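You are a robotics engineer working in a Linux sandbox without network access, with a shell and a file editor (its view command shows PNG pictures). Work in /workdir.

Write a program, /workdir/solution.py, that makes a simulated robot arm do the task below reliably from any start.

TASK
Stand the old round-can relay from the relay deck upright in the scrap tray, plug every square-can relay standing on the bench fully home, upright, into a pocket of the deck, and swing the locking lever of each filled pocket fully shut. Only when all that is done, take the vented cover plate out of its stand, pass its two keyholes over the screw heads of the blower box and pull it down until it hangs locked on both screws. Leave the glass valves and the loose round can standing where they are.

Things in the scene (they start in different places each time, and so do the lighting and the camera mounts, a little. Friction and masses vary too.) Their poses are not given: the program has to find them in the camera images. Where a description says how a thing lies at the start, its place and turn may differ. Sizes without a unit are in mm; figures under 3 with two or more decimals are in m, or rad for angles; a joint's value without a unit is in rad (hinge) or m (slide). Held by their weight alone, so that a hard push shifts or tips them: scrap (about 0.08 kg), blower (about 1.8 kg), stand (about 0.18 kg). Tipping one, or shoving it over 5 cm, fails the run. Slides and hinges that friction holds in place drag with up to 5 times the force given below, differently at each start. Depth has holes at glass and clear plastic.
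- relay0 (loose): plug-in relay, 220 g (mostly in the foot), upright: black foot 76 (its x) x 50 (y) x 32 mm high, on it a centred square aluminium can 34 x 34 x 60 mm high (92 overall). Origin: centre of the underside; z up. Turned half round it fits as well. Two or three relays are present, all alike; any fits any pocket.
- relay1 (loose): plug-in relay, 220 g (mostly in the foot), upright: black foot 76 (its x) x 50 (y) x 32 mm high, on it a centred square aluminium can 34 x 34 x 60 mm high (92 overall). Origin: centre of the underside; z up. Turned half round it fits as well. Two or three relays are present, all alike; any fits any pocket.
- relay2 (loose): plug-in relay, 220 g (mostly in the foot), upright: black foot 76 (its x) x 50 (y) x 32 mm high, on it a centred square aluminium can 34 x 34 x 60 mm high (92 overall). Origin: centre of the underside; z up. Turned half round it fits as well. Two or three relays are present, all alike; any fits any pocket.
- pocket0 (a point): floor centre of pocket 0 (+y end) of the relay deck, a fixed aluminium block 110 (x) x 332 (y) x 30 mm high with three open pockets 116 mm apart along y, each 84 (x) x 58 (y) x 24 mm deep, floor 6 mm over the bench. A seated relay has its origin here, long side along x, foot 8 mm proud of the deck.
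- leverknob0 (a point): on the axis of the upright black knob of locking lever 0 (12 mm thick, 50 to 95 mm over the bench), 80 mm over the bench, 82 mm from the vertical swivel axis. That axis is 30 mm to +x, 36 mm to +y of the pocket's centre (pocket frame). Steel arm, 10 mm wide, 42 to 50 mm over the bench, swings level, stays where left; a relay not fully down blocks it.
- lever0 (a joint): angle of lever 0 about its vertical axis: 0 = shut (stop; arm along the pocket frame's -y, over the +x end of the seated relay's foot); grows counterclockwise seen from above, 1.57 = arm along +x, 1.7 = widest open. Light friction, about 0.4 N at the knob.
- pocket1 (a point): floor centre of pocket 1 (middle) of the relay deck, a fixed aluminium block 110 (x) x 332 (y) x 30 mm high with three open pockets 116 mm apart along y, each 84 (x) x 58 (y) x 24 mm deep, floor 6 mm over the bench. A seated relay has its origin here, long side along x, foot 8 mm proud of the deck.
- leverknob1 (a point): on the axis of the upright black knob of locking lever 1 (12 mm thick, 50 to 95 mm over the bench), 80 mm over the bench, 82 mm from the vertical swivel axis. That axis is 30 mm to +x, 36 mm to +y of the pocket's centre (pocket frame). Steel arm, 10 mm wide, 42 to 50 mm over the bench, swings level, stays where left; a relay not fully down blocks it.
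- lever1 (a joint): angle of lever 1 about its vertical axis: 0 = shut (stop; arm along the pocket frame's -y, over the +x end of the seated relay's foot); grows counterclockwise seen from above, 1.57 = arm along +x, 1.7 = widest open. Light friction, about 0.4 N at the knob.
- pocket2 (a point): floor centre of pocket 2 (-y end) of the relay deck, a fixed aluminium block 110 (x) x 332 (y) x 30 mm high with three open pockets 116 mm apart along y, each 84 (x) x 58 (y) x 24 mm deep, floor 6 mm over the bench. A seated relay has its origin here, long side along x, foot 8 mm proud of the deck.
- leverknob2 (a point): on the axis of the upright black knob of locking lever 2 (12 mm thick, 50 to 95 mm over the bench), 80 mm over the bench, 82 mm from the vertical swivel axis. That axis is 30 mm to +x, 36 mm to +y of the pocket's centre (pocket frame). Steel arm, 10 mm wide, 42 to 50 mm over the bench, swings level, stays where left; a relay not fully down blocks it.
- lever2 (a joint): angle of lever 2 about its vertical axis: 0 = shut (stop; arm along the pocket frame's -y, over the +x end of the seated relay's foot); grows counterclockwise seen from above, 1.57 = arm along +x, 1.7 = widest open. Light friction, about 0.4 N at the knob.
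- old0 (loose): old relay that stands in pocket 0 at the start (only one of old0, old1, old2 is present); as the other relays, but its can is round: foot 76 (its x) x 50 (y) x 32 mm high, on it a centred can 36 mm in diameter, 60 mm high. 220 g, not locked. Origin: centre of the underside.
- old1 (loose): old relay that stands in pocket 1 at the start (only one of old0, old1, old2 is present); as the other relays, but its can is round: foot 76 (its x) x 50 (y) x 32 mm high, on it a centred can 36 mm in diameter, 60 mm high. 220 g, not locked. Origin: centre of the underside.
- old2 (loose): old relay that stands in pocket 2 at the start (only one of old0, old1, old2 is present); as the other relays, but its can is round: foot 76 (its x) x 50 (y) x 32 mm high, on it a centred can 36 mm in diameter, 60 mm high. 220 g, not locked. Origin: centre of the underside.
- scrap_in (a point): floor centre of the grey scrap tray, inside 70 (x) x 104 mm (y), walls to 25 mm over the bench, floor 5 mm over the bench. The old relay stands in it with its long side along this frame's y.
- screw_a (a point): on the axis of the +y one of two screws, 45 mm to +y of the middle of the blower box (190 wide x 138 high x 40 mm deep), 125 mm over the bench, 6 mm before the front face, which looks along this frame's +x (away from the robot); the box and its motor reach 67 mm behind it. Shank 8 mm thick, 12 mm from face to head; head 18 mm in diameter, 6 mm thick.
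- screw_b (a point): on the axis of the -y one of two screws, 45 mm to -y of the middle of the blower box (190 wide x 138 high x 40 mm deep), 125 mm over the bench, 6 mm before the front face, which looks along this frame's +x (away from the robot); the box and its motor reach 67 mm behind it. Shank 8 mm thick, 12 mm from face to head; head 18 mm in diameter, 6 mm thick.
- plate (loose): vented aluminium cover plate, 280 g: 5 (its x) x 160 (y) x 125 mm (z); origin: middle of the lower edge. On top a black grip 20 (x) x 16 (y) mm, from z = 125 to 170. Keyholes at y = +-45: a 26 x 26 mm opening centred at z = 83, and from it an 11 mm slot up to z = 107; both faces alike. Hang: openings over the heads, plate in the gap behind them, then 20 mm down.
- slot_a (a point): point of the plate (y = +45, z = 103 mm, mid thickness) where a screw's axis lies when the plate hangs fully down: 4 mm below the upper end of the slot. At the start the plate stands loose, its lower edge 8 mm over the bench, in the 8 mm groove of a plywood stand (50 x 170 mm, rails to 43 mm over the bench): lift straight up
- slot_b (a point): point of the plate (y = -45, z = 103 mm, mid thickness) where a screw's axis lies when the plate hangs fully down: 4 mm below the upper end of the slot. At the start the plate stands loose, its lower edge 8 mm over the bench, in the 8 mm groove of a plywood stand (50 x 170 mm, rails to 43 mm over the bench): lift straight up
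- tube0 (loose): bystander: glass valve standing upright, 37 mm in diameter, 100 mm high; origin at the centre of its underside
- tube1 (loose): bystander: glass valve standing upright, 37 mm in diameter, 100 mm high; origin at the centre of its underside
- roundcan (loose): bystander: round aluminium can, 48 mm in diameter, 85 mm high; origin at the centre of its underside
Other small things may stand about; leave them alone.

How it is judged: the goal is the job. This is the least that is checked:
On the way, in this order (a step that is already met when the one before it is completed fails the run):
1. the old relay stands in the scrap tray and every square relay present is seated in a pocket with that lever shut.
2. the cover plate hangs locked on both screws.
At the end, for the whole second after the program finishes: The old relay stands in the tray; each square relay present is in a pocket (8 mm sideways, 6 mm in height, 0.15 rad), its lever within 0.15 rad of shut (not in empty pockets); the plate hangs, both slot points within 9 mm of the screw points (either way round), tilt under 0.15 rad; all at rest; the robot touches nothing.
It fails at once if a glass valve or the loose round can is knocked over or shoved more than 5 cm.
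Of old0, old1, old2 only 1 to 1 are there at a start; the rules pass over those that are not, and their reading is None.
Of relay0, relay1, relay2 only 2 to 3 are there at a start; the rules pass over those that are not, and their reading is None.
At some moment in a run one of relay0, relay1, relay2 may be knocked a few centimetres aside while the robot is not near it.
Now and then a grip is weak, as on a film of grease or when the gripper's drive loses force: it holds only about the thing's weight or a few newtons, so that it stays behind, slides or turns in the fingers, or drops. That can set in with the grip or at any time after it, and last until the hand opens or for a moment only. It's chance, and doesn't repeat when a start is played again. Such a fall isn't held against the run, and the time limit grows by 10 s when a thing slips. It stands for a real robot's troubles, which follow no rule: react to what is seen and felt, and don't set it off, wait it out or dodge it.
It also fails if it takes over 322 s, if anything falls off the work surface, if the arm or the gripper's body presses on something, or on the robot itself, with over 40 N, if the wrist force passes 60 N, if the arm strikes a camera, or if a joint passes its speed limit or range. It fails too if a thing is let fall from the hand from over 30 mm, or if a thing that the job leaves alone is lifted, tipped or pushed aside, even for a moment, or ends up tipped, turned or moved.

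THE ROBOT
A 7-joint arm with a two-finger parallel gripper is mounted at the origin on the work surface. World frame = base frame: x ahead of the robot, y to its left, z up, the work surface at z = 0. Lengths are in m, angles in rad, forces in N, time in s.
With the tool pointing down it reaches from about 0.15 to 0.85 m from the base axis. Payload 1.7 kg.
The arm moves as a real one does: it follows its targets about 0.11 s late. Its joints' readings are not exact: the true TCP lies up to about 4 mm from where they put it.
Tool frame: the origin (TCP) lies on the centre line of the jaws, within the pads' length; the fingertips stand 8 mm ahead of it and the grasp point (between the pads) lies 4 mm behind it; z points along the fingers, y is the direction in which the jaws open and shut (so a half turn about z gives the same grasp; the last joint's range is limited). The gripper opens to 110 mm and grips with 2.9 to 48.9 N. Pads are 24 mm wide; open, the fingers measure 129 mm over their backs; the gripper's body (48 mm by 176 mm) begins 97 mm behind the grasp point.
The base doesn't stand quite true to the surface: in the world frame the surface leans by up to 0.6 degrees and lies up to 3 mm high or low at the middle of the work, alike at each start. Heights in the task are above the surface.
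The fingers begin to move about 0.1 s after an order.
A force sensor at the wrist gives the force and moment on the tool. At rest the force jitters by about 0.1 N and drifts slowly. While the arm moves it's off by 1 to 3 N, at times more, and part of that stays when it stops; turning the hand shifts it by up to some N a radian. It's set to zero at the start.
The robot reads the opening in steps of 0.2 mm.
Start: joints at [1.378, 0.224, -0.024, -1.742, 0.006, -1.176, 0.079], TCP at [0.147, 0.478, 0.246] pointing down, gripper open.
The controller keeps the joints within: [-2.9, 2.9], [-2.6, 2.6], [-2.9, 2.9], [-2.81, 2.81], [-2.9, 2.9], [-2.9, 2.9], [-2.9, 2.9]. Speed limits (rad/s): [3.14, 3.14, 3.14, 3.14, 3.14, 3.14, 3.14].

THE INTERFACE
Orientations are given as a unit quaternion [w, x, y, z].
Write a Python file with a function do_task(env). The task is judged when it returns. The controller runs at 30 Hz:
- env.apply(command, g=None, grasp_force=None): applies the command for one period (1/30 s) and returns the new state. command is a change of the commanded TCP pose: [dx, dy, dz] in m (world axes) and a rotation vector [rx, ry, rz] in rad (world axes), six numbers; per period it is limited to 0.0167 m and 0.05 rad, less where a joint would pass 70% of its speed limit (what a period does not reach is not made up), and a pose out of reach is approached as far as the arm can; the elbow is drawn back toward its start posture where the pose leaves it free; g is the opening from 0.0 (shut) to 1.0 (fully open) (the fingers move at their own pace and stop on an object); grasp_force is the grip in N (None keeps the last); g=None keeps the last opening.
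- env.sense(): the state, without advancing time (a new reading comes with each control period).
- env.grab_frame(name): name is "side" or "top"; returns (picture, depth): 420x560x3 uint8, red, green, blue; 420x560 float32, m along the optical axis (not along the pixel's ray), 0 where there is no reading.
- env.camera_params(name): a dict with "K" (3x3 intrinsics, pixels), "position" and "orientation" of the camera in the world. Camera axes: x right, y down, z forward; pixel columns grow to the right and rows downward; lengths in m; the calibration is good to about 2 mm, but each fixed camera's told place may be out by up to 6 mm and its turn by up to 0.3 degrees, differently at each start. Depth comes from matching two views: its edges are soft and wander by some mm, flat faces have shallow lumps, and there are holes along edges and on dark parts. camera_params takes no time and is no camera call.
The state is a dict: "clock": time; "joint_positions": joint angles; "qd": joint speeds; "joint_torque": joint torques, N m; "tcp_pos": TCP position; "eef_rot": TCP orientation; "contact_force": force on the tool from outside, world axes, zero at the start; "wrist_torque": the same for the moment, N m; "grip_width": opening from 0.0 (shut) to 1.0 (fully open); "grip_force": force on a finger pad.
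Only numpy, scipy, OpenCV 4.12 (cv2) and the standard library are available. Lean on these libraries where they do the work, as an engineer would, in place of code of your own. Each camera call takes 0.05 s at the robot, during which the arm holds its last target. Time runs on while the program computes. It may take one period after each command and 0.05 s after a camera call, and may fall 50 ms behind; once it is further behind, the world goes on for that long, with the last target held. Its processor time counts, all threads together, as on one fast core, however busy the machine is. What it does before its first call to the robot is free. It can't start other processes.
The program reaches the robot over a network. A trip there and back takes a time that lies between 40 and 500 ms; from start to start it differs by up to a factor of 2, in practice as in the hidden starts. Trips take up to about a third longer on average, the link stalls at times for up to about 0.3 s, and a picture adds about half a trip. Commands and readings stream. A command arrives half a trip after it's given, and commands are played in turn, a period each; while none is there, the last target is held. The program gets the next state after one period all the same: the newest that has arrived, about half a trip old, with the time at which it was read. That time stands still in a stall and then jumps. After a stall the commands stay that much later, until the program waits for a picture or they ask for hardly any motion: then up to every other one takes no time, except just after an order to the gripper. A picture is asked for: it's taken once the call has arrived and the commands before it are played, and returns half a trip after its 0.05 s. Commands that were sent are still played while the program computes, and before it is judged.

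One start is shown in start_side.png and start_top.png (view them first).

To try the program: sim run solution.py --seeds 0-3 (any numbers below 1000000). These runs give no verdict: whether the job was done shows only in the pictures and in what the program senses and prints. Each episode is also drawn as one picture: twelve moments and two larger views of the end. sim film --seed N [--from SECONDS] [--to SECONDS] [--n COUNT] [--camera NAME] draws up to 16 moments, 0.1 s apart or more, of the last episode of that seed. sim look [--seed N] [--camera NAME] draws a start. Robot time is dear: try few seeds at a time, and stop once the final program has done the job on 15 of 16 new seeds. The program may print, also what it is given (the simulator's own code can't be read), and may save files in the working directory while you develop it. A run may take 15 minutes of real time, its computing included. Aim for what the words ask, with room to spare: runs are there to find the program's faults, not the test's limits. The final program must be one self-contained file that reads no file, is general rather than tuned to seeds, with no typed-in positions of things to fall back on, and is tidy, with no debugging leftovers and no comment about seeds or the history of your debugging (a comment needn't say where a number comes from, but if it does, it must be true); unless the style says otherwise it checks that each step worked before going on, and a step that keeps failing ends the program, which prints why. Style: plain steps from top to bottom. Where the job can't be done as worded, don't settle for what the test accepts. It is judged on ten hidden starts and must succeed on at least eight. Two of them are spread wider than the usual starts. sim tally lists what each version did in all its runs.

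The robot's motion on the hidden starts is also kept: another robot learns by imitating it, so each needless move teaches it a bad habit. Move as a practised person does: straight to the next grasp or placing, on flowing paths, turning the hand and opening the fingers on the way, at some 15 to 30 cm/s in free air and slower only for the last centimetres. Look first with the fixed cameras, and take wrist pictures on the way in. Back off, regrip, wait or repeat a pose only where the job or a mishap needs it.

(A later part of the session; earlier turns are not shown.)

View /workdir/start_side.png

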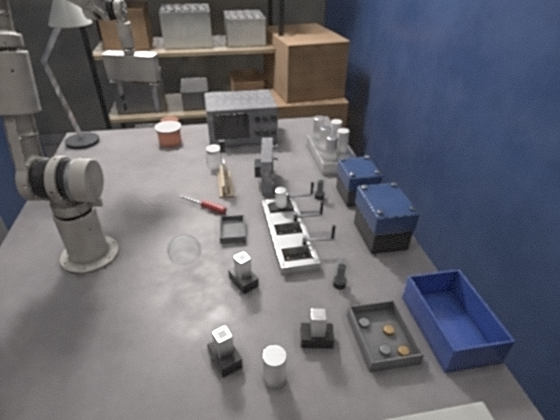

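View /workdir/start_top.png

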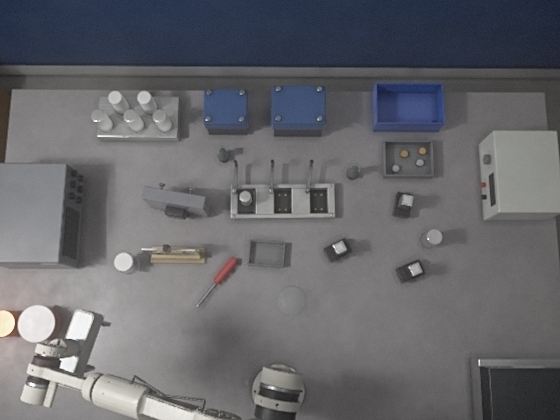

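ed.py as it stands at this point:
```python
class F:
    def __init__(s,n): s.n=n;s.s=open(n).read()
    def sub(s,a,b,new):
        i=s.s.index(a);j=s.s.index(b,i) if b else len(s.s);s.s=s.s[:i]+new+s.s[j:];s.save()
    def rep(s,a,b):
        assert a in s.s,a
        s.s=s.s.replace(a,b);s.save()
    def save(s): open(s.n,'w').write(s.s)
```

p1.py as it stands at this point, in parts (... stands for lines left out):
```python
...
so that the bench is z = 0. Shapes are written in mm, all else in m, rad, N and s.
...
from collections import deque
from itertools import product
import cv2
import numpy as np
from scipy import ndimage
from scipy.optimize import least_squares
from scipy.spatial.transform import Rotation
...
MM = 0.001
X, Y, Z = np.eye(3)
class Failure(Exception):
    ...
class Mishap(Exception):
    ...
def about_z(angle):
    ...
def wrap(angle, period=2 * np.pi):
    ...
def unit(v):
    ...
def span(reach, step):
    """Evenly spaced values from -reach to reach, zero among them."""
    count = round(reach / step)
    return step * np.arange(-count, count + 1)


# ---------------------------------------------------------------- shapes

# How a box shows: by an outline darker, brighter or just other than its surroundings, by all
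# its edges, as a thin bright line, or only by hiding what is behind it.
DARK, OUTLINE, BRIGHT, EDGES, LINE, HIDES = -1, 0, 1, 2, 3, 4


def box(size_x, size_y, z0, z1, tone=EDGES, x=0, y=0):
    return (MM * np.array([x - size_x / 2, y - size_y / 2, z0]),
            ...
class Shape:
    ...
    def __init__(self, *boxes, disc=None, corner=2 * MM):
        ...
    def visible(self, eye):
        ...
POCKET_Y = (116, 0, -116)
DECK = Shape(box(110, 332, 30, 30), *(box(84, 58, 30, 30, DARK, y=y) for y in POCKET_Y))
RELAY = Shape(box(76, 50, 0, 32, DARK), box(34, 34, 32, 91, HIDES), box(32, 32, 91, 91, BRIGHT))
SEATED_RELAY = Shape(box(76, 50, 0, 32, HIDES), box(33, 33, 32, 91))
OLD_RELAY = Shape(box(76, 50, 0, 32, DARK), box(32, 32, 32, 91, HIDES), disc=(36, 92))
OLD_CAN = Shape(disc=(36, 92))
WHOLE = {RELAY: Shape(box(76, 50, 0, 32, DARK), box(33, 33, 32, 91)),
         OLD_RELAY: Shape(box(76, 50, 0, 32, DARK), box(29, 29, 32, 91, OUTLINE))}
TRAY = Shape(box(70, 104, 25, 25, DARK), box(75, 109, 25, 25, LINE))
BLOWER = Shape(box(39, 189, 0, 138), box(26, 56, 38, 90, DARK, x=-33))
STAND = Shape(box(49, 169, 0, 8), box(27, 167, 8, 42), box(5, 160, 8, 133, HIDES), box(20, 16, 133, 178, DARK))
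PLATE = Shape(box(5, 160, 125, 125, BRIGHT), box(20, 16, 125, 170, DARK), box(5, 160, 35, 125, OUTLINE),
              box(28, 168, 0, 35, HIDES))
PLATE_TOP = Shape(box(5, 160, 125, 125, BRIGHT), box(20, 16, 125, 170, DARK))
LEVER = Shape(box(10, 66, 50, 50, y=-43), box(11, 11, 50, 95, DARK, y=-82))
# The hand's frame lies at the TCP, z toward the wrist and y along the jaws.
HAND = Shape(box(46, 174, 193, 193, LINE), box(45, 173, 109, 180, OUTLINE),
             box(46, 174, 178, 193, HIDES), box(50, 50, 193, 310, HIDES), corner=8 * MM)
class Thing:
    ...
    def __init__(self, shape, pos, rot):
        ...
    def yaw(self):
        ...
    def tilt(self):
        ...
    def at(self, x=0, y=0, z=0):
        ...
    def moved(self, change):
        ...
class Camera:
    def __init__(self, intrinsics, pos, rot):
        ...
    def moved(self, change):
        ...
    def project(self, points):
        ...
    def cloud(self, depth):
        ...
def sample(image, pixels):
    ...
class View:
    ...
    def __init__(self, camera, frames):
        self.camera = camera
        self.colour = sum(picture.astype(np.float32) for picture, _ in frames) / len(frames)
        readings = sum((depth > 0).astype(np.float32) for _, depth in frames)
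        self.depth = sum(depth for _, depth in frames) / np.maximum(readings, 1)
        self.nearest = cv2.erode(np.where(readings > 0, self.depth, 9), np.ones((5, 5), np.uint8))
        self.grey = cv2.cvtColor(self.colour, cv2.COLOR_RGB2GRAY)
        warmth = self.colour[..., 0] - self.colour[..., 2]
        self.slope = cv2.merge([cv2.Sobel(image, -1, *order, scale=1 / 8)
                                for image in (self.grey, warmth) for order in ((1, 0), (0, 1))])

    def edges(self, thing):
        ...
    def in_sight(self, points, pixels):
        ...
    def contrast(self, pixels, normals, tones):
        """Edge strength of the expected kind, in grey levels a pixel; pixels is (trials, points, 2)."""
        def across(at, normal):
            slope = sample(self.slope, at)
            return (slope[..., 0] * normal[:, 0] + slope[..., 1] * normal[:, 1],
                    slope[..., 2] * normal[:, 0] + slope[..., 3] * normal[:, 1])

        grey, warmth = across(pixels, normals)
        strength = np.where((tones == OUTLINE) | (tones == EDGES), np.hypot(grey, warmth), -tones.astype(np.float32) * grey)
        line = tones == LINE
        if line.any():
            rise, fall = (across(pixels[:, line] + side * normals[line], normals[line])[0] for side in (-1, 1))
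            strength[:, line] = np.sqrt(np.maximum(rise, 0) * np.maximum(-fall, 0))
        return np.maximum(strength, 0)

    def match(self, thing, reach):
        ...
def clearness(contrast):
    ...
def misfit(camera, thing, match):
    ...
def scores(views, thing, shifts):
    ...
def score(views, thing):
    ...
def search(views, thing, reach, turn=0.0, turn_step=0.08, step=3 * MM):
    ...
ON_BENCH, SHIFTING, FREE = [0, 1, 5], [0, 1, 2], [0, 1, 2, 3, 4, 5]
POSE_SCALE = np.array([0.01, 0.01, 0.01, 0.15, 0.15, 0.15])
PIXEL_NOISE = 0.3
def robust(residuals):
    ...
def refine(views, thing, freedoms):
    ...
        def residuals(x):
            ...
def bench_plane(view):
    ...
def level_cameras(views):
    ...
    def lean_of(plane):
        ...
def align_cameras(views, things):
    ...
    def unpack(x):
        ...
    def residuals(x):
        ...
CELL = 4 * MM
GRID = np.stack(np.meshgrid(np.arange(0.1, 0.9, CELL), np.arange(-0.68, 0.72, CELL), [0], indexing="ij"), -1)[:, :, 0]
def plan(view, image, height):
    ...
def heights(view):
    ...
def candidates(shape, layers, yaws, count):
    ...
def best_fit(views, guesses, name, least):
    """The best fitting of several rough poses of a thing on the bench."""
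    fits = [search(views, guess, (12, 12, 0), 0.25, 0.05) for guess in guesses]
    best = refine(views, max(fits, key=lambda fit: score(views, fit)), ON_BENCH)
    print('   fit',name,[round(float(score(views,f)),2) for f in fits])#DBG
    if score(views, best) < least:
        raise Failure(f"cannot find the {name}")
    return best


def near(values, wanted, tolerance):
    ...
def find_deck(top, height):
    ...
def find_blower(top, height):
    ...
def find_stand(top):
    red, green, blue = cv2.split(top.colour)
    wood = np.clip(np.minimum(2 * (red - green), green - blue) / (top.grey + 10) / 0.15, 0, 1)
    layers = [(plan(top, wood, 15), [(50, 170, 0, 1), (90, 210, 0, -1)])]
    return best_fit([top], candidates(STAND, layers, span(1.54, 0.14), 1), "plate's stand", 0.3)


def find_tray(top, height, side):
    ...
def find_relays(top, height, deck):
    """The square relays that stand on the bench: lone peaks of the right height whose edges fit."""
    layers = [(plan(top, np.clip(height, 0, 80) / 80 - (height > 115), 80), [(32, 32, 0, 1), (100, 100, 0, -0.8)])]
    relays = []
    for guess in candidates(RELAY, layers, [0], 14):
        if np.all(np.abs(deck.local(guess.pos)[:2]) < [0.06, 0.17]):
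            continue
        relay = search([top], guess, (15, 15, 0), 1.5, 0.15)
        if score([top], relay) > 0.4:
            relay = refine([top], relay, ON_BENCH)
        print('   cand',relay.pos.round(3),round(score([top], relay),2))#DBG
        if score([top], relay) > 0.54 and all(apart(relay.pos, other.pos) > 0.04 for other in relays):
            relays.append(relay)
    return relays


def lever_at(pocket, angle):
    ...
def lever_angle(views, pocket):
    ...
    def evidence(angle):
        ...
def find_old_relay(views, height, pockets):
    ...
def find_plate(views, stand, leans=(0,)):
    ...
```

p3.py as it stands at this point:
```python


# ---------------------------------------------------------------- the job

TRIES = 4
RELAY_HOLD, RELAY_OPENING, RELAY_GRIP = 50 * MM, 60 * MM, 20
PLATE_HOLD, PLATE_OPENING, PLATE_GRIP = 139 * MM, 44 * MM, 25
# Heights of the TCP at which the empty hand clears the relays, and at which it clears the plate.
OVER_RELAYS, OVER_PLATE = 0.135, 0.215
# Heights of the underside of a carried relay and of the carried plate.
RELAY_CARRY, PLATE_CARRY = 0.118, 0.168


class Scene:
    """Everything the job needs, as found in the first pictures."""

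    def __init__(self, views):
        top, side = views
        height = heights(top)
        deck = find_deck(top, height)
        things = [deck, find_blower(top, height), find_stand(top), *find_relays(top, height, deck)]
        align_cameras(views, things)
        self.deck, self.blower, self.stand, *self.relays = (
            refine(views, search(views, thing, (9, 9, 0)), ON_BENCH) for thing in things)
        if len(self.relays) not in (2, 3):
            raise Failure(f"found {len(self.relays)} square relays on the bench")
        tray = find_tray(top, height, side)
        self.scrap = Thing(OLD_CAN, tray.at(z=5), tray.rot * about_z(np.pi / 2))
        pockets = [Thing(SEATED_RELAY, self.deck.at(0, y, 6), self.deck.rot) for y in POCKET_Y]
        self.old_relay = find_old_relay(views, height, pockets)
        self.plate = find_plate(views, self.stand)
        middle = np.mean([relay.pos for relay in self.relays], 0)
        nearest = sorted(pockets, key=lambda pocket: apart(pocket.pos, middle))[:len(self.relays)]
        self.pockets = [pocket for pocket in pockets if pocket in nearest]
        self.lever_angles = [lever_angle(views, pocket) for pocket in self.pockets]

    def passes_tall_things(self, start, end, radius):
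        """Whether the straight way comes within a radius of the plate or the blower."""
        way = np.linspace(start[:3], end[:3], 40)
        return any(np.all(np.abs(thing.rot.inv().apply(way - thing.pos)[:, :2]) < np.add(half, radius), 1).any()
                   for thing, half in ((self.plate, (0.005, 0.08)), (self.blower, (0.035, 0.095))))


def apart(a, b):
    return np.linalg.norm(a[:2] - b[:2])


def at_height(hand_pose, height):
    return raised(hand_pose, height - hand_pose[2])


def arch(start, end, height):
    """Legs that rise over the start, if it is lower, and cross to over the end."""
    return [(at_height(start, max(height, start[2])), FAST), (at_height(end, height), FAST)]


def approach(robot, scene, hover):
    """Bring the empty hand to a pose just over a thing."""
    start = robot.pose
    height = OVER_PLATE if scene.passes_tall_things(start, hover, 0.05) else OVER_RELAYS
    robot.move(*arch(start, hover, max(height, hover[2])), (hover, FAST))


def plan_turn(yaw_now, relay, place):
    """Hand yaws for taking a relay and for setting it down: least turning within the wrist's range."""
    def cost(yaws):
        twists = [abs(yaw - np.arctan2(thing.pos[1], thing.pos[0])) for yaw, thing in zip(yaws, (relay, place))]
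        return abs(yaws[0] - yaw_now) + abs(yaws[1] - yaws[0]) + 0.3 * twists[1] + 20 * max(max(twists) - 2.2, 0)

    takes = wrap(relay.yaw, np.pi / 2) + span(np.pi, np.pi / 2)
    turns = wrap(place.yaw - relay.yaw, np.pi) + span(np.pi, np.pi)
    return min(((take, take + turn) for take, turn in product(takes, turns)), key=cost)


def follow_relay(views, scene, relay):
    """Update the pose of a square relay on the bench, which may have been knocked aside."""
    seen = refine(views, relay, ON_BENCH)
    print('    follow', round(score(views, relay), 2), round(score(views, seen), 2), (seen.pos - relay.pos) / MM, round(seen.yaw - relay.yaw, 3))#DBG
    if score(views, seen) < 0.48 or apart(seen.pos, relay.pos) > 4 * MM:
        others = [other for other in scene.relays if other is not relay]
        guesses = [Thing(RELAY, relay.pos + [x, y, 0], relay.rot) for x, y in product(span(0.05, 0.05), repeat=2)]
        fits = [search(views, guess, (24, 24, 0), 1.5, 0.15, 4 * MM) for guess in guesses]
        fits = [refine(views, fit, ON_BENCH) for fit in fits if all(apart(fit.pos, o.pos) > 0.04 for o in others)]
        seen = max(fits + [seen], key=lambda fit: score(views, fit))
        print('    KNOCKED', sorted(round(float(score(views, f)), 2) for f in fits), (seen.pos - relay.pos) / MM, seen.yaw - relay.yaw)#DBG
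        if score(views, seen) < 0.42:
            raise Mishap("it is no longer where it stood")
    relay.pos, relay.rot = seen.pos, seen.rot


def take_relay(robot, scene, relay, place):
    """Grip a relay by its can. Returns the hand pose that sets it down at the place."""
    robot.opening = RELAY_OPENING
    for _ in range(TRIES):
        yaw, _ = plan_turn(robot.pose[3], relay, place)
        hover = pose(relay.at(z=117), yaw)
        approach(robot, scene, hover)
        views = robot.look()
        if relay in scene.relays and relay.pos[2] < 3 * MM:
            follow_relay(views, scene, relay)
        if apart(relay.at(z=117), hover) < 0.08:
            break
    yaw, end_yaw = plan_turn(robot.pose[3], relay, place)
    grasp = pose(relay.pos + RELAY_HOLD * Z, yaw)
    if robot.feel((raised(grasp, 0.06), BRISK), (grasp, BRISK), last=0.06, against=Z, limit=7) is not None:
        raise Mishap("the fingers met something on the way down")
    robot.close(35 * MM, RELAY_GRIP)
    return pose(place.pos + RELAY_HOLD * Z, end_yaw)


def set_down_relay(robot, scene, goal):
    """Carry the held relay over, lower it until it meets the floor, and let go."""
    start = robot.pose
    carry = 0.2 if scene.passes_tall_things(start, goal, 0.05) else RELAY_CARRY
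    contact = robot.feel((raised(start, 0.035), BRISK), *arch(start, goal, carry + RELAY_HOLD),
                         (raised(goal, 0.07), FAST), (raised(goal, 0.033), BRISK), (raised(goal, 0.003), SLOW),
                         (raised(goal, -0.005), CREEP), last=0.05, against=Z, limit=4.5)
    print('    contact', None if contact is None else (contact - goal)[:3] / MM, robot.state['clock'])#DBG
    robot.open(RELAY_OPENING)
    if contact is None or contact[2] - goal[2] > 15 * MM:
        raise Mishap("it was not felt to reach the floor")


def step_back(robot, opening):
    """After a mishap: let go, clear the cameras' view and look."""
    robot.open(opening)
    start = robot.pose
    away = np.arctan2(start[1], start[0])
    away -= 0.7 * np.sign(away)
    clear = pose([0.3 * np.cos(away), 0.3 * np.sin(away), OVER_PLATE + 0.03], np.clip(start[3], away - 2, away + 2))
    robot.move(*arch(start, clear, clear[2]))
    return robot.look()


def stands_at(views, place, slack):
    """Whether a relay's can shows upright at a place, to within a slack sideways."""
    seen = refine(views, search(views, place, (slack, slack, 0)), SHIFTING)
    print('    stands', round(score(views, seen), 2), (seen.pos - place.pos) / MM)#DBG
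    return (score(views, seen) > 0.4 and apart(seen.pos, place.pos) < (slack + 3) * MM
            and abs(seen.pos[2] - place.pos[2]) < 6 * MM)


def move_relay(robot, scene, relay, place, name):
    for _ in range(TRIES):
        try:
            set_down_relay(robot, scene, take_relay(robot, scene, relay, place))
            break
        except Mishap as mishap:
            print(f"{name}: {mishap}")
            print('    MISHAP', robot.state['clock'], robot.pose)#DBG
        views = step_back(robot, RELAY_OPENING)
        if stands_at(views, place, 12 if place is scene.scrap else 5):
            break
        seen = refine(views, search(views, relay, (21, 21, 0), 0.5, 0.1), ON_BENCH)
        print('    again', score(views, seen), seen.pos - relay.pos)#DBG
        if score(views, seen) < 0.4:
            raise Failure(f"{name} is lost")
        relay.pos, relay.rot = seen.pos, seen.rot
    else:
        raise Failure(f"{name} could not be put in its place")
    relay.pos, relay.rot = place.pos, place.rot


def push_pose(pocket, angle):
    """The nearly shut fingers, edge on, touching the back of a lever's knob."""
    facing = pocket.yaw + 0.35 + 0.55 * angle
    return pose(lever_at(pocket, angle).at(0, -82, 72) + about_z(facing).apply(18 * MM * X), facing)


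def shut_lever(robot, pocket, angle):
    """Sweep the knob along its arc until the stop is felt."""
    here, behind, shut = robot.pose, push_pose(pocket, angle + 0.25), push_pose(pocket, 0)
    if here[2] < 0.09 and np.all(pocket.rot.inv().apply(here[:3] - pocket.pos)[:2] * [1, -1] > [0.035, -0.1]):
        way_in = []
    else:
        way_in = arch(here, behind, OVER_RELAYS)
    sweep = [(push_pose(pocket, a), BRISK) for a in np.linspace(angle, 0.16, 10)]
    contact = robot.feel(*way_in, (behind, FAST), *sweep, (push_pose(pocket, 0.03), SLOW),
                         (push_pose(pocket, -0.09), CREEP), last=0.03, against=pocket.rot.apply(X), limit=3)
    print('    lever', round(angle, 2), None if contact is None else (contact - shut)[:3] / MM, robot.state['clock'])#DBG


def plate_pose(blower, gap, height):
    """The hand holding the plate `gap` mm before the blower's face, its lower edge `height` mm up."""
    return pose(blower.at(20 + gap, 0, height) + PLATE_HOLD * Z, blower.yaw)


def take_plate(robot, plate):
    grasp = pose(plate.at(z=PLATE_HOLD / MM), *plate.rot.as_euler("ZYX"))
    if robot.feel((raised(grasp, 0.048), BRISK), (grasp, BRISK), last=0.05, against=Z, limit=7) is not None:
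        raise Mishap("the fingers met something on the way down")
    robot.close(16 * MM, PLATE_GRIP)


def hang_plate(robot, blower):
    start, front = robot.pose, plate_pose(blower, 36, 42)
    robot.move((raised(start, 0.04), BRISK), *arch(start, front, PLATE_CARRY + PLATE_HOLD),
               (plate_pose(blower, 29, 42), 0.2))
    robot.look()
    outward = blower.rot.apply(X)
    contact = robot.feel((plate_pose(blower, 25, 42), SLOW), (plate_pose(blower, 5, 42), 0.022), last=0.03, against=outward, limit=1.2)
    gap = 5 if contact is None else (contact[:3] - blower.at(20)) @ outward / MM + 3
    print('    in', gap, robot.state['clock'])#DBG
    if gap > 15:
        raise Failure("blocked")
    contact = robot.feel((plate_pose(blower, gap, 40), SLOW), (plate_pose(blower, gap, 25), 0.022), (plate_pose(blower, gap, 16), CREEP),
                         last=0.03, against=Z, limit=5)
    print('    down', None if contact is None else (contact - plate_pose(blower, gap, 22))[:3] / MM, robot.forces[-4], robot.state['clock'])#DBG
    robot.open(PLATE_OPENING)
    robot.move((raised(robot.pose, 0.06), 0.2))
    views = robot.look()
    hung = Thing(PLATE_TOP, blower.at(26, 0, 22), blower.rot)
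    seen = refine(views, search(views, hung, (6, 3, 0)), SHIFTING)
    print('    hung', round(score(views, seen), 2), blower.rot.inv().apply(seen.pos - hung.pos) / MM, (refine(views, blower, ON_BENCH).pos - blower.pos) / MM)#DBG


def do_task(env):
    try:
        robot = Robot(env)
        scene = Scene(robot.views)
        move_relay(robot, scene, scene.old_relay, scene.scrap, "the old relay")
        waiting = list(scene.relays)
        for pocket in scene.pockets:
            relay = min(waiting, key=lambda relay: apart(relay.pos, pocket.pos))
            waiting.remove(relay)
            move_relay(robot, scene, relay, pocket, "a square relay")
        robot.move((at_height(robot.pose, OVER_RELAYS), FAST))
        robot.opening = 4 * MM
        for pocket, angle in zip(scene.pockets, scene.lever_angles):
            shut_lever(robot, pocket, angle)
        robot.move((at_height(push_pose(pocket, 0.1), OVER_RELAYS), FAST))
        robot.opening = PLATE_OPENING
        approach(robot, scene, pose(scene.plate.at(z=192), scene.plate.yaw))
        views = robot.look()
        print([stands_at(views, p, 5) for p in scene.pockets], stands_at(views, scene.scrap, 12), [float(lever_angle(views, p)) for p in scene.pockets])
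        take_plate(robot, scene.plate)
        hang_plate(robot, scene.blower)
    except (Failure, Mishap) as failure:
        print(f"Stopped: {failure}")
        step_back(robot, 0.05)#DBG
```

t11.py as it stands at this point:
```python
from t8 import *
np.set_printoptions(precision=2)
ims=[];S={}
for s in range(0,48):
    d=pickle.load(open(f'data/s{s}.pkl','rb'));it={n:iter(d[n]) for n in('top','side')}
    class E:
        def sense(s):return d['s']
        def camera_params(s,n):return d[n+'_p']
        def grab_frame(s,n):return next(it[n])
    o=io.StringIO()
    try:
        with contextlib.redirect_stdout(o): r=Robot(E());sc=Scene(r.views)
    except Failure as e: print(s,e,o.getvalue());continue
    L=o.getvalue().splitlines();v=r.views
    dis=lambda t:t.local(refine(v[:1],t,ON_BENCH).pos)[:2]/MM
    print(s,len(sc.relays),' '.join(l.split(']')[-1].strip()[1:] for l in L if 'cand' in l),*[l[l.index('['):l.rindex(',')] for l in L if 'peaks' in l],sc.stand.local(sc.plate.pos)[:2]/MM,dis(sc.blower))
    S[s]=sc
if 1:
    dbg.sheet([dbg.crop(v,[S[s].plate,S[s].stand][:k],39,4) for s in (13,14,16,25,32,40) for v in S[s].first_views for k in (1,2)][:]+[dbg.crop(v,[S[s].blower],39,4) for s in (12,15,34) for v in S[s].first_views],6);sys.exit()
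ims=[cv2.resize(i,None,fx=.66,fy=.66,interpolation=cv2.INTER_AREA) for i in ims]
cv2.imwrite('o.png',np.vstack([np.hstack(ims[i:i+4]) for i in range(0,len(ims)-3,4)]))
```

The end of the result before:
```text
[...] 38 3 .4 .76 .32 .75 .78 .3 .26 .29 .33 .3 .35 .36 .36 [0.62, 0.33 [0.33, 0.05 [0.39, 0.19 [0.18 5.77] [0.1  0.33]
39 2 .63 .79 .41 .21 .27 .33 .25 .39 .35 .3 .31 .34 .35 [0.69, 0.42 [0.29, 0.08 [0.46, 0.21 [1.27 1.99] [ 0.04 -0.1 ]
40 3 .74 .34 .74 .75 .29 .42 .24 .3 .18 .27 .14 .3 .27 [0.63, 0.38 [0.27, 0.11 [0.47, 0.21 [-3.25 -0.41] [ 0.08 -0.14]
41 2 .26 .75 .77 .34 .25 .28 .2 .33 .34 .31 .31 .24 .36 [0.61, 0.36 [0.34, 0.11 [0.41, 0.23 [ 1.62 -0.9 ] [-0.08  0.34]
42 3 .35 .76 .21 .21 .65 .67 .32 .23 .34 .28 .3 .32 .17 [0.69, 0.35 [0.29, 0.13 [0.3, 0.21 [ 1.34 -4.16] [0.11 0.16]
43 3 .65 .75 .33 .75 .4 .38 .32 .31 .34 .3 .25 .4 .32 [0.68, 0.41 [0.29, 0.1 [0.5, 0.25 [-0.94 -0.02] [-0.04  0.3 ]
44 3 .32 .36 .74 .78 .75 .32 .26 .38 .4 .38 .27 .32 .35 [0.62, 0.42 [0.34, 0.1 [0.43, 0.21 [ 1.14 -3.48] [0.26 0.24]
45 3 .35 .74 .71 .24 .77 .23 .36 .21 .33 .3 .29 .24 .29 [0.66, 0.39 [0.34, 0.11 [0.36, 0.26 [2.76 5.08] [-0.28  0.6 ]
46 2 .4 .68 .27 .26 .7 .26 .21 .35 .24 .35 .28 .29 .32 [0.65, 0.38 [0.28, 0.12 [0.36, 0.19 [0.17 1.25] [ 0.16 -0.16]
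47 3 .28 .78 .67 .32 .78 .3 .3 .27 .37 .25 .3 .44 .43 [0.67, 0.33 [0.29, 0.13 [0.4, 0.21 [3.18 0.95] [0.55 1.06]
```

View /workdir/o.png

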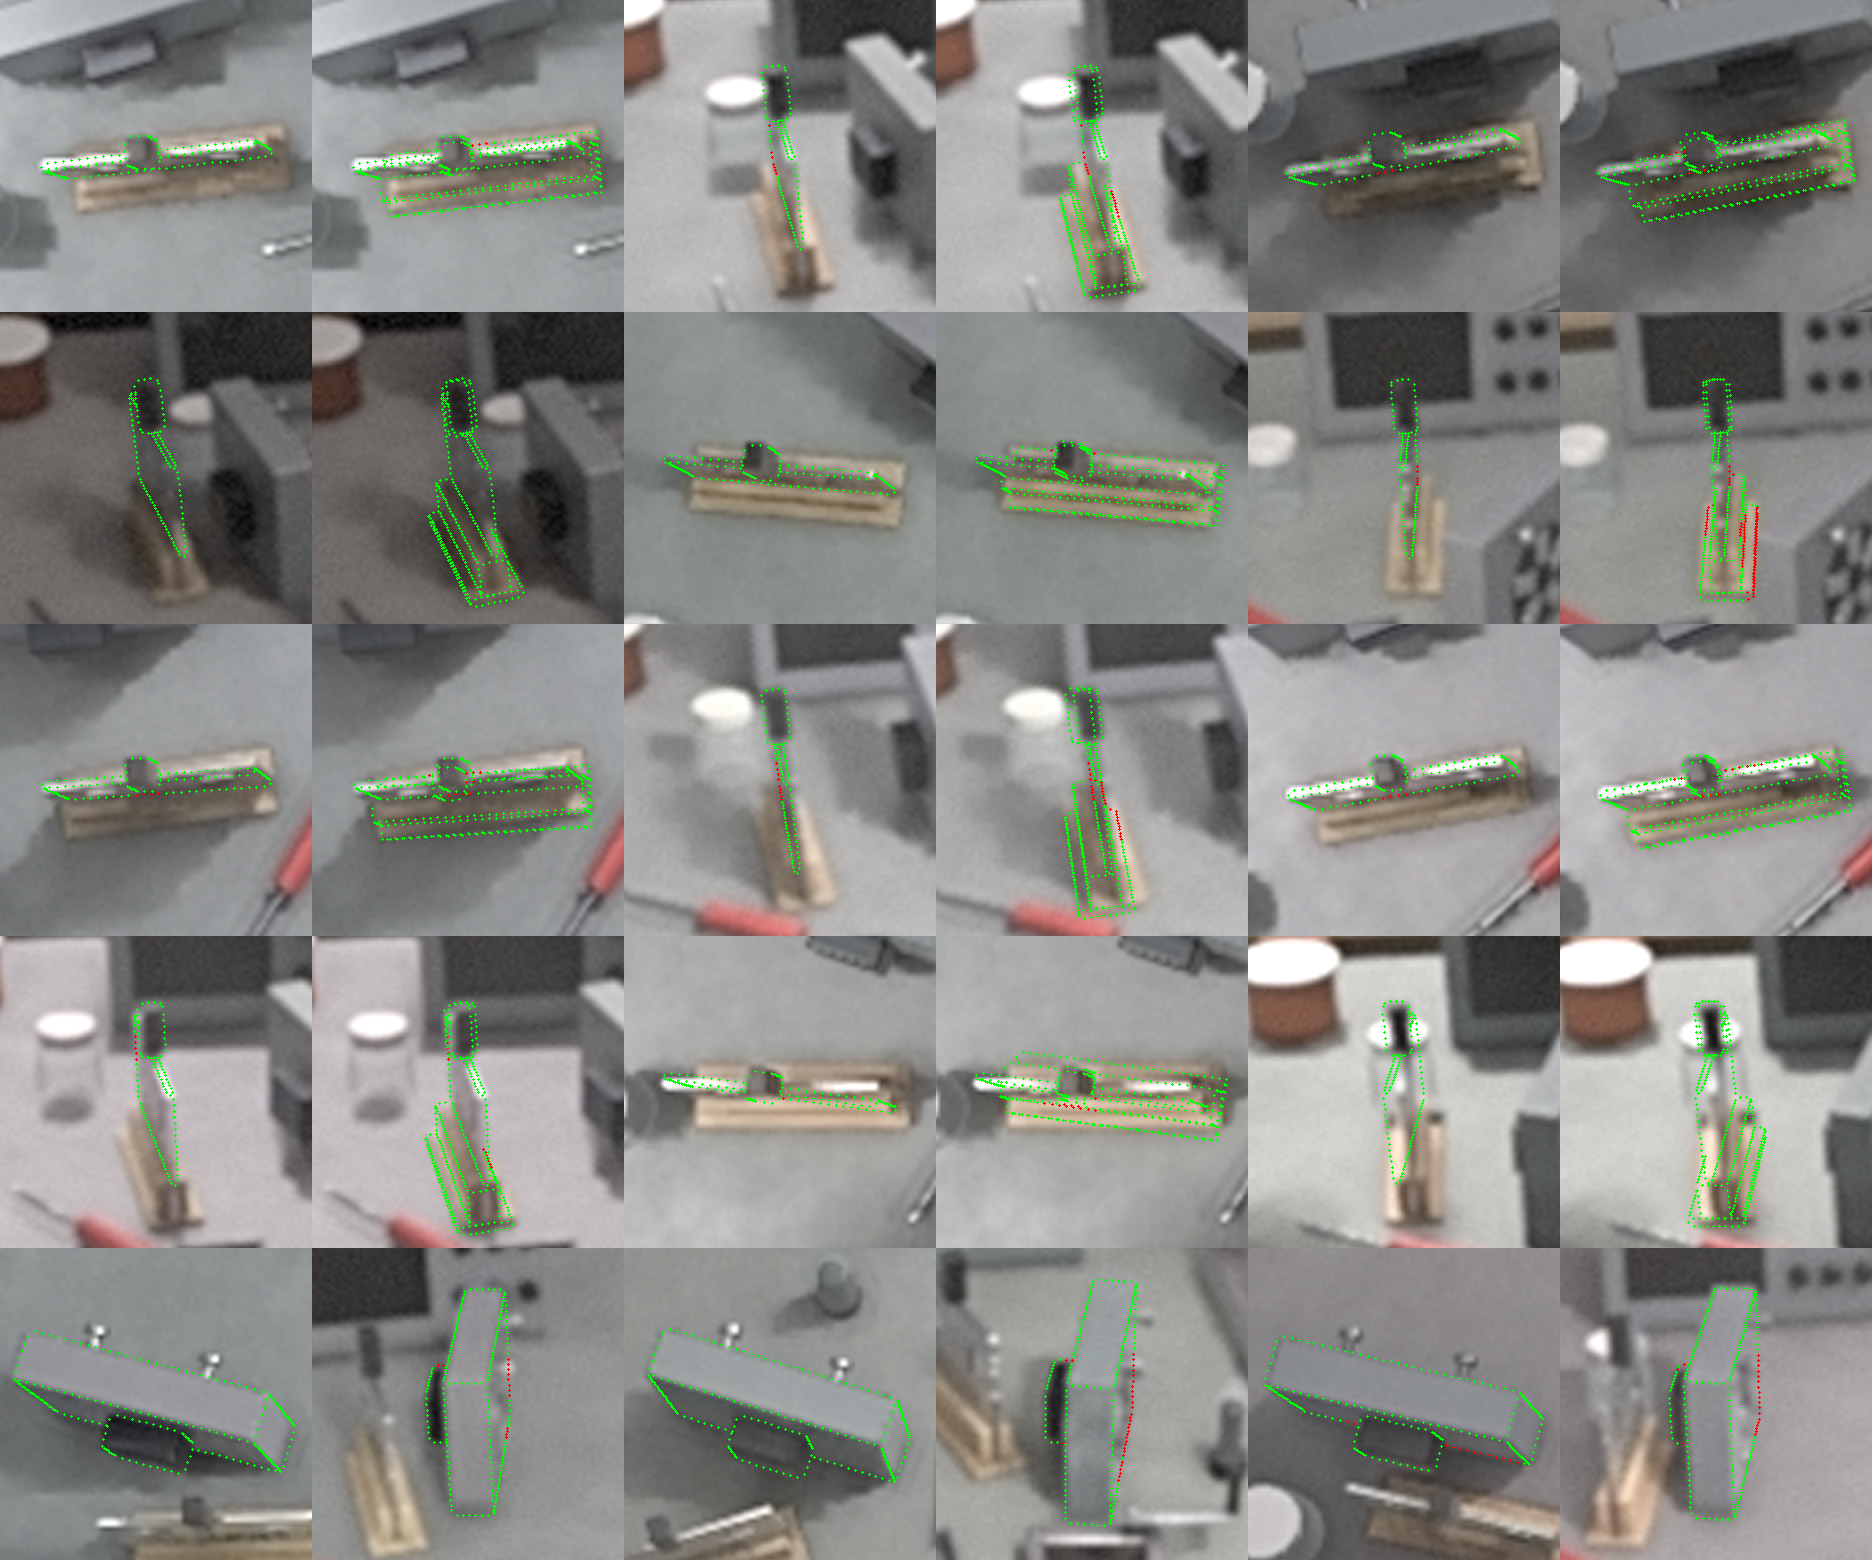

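```bash
cd /workdir; export OMP_NUM_THREADS=1; python3 - <<'E'
from ed import F
f=F('p1.py')
f.sub("# How a box shows","def box",'''# How a box shows: by an outline darker, brighter, warmer or just other than its surroundings,
# by all its edges, as a thin bright line, or only by hiding what is behind it.
DARK, OUTLINE, BRIGHT, WARM, EDGES, LINE, HIDES = range(-1, 6)


''')
f.rep("STAND = Shape(box(49, 169, 0, 8), box(27, 167, 8, 42), box(5, 160, 8, 133, HIDES), box(20, 16, 133, 178, DARK))","STAND = Shape(box(50, 170, 0, 8, WARM), box(27, 168, 8, 42, WARM), box(5, 160, 8, 133, HIDES))")
f.rep("        warmth = self.colour[..., 0] - self.colour[..., 2]\n","        warmth = (self.colour[..., 0] - self.colour[..., 2]) * 150 / (self.grey + 30)\n")
f.rep("        line = tones == LINE\n","        strength = np.where(tones == WARM, -warmth, strength)\n        line = tones == LINE\n")
f.rep("search(views, guess, (12, 12, 0), 0.25, 0.05)","search(views, guess, (12, 12, 0), 0.24, 0.03, 2 * MM)")
f.rep('''"plate's stand", 0.3)''','''"plate's stand", 0.2)''')
f.rep("> 0.54 and all","> 0.5 and all")
f=F('p3.py')
f.rep("self.stand, *self.relays = (","self.stand, *relays = (")
f.rep("        if len(self.relays) not","        self.relays = [relay for relay in relays if score(views, relay) > 0.52]\n        if len(self.relays) not")
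f=F('t11.py')
f.sub("    print(s,len","    S[s]","    print(s,len(sc.relays),[l[-6:] for l in L if 'fit' in l],sc.stand.local(sc.plate.pos)[:2]/MM,round(refine(v,sc.plate,ON_BENCH).yaw-sc.stand.yaw,3),dis(sc.blower),dis(sc.deck),np.array([score(v,t) for t in sc.relays]))\n")
E
python3 t11.py
```

View /workdir/o.png

```text
0 2 ['[0.84]', '[0.64]', '[0.48]', ' [0.3]'] [2.81 7.48] 0.002 [0.01 0.09] [0.05 0.02] [0.77 0.77]
1 3 ['[0.84]', ' [0.6]', '[0.46]', '[0.34]'] [ 4.92 -0.33] -0.006 [-0.01  0.15] [0.07 0.02] [0.73 0.74 0.71]
2 2 ['[0.84]', '[0.62]', '[0.36]', ' [0.4]'] [-3.61 -1.13] -0.001 [ 0.21 -0.07] [-0.01 -0.21] [0.74 0.75]
3 2 ['[0.82]', '[0.59]', '[0.38]', ' [0.4]'] [ 4.74 -1.37] -0.029 [ 0.24 -0.  ] [0.  0.2] [0.78 0.8 ]
4 3 ['[0.89]', '[0.58]', '[0.44]', '[0.41]'] [4.05 3.81] -0.001 [0.03 0.35] [-0.18 -0.05] [0.74 0.71 0.73]
5 2 ['[0.81]', '[0.49]', '[0.36]', '[0.37]'] [ -5.28 -11.48] 0.017 [ 0.03 -0.47] [ 0.11 -0.  ] [0.77 0.69]
6 3 ['[0.83]', '[0.52]', '[0.37]', '[0.42]'] [4.63 5.36] -0.079 [0.07 0.07] [-0.05 -0.01] [0.72 0.73 0.64]
7 3 ['[0.86]', '[0.61]', '[0.37]', '[0.38]'] [1.41 3.98] 0.003 [-0.01  0.82] [ 0.03 -0.02] [0.73 0.74 0.77]
8 2 ['[0.88]', '[0.53]', '[0.42]', '[0.48]'] [3.66 5.1 ] -0.008 [0.53 1.21] [-0.05  0.09] [0.8  0.77]
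9 3 ['[0.82]', '[0.57]', ' [0.5]', '[0.37]'] [3.19 1.36] -0.01 [-0.02 -0.06] [0.2  0.03] [0.76 0.78 0.74]
10 3 ['[0.82]', ' [0.6]', '[0.36]', '[0.42]'] [ 3.19 -4.44] -0.066 [0.03 0.21] [-0.    0.03] [0.72 0.74 0.71]
11 2 ['[0.85]', '[0.56]', '[0.41]', '[0.43]'] [ 3.73 -0.07] -0.004 [0.07 0.28] [-0.06 -0.  ] [0.74 0.77]
12 3 ['[0.86]', '[0.53]', '[0.39]', '[0.39]'] [3.6  9.35] 0.011 [0.11 1.2 ] [-0.15 -0.01] [0.77 0.7  0.77]
13 3 ['[0.81]', '[0.55]', '[0.33]', ' [0.3]'] [ 2.23 -9.72] 0.002 [0.09 0.51] [0.03 0.01] [0.77 0.76 0.72]
14 3 ['[0.84]', '[0.48]', '[0.29]', '[0.34]'] [-2.78 16.24] -0.051 [ 0.19 -0.27] [-0.07  0.02] [0.68 0.68 0.71]
15 3 ['[0.89]', '[0.47]', '[0.42]', '[0.32]'] [2.23 6.33] 0.013 [0.35 0.14] [-0.07  0.04] [0.73 0.76 0.71]
16 2 ['[0.83]', '[0.52]', ' [0.4]', '[0.35]'] [ 1.18 -3.77] -0.002 [-0.16 -1.01] [-0.07  0.08] [0.75 0.73]
17 3 ['[0.82]', '[0.64]', '[0.31]', '[0.27]'] [2.21 1.63] 0.049 [-0.13  0.01] [0.07 0.  ] [0.77 0.76 0.78]
18 2 ['[0.88]', '[0.54]', ' [0.4]', '[0.54]'] [4.55 2.9 ] -0.025 [ 0.14 -0.2 ] [-0.28 -0.  ] [0.72 0.75]
19 2 ['[0.87]', '[0.51]', '[0.36]', '[0.36]'] [3.35 5.53] -0.001 [0.07 0.11] [-0.   -0.04] [0.78 0.77]
20 2 ['[0.85]', '[0.53]', '[0.37]', ' [0.5]'] [ 5.92 -5.75] 0.058 [ 0.11 -0.1 ] [-0.06  0.02] [0.76 0.74]
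21 2 ['[0.85]', '[0.53]', '[0.33]', '[0.39]'] [3.29 8.92] 0.001 [0.08 0.1 ] [-0.04  0.01] [0.77 0.78]
22 2 ['[0.88]', '[0.66]', '[0.47]', '[0.46]'] [3.6  9.08] -0.003 [ 0.05 -0.2 ] [-0.    0.08] [0.73 0.72]
23 2 ['[0.91]', ' [0.5]', '[0.44]', '[0.33]'] [ 5.25 10.64] -0.01 [ 0.04 -0.13] [0.02 0.03] [0.78 0.78]
24 2 ['[0.85]', ' [0.6]', '[0.29]', '[0.46]'] [ 4.74 -0.27] -0.017 [0.21 1.15] [ 0.07 -0.1 ] [0.75 0.72]
25 3 ['[0.88]', '[0.54]', '[0.29]', '[0.39]'] [ 3.08 -6.36] -0.015 [0.02 0.26] [-0.04  0.03] [0.72 0.72 0.77]
26 3 ['[0.85]', '[0.61]', '[0.37]', '[0.26]'] [ -2.85 -19.99] 0.0 [0.18 0.42] [-0.23  0.04] [0.76 0.77 0.71]
27 2 ['[0.87]', '[0.56]', '[0.43]', '[0.46]'] [5.94 4.11] -0.004 [0.14 0.09] [ 0.01 -0.01] [0.75 0.77]
28 3 [' [0.9]', '[0.55]', '[0.39]', '[0.47]'] [ 5.46 14.6 ] 0.025 [0.08 0.24] [-0.04 -0.01] [0.75 0.76 0.76]
29 2 ['[0.86]', '[0.58]', '[0.33]', '[0.44]'] [-2.67 -5.  ] 0.009 [0.3  0.29] [-0.09 -0.05] [0.7  0.73]
30 3 ['[0.85]', '[0.56]', '[0.32]', ' [0.4]'] [ 2.58 -2.79] -0.026 [0.23 0.45] [-0.1  -0.01] [0.73 0.76 0.81]
31 2 ['[0.85]', '[0.61]', '[0.38]', '[0.55]'] [  2.54 -16.98] -0.008 [0.11 0.03] [-0.06  0.  ] [0.74 0.76]
32 2 ['[0.85]', '[0.53]', '[0.37]', '[0.34]'] [1.71 0.26] -0.015 [0.23 0.49] [-0.   -0.07] [0.76 0.77]
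33 3 ['[0.87]', '[0.66]', '[0.44]', '[0.49]'] [5.06 8.9 ] -0.012 [0.02 0.1 ] [0.05 0.02] [0.71 0.75 0.75]
34 3 ['[0.88]', '[0.47]', '[0.29]', '[0.31]'] [4.91 5.2 ] -0.039 [0.44 0.73] [-0.08 -0.03] [0.67 0.77 0.71]
35 3 ['[0.86]', ' [0.6]', '[0.41]', '[0.51]'] [ 2.27 -4.03] -0.01 [0.18 0.19] [-0.24  0.06] [0.71 0.74 0.77]
36 3 ['[0.88]', ' [0.6]', '[0.36]', '[0.41]'] [2.88 3.2 ] -0.014 [ 0.1  -0.08] [0.03 0.05] [0.75 0.75 0.73]
37 2 ['[0.83]', '[0.63]', '[0.48]', '[0.35]'] [2.28 2.14] -0.019 [-0.06  0.32] [0.13 0.11] [0.73 0.73]
38 3 ['[0.86]', '[0.66]', '[0.31]', '[0.44]'] [-4.85  8.96] -0.019 [0.11 0.3 ] [-0.06  0.03] [0.77 0.77 0.78]
39 2 [' [0.9]', '[0.56]', '[0.38]', '[0.35]'] [1.76 6.21] -0.005 [0.06 0.39] [-0.02 -0.  ] [0.68 0.76]
40 3 ['[0.81]', ' [0.6]', '[0.34]', '[0.28]'] [3.48 2.  ] -0.019 [ 0.06 -0.08] [0.05 0.04] [0.71 0.76 0.77]
41 2 ['[0.88]', '[0.49]', '[0.37]', ' [0.4]'] [-2.22  1.66] 0.015 [0.12 1.36] [ 0.03 -0.05] [0.74 0.76]
42 3 ['[0.86]', '[0.48]', ' [0.3]', '[0.42]'] [-2.97 -4.36] 0.001 [0.14 0.81] [-0.03  0.02] [0.76 0.75 0.71]
43 3 ['[0.86]', '[0.65]', '[0.35]', ' [0.5]'] [  0.27 -16.03] 0.024 [-0.03  0.4 ] [-0.04  0.01] [0.7  0.76 0.77]
44 3 ['[0.83]', '[0.57]', '[0.31]', '[0.36]'] [ 5.53 -0.13] 0.004 [0.13 0.47] [ 0.03 -0.03] [0.73 0.77 0.74]
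45 3 ['[0.86]', '[0.53]', '[0.43]', '[0.53]'] [-1.71 -5.7 ] -0.022 [-0.29  0.72] [ 0.15 -0.03] [0.74 0.74 0.75]
46 2 ['[0.85]', '[0.55]', '[0.34]', '[0.48]'] [4.01 3.99] 0.062 [ 0.12 -0.11] [-0.01  0.  ] [0.68 0.68]
47 3 ['[0.88]', '[0.59]', '[0.38]', '[0.53]'] [5.78 5.03] -0.051 [0.53 1.18] [-0.08  0.01] [0.78 0.72 0.78]
```

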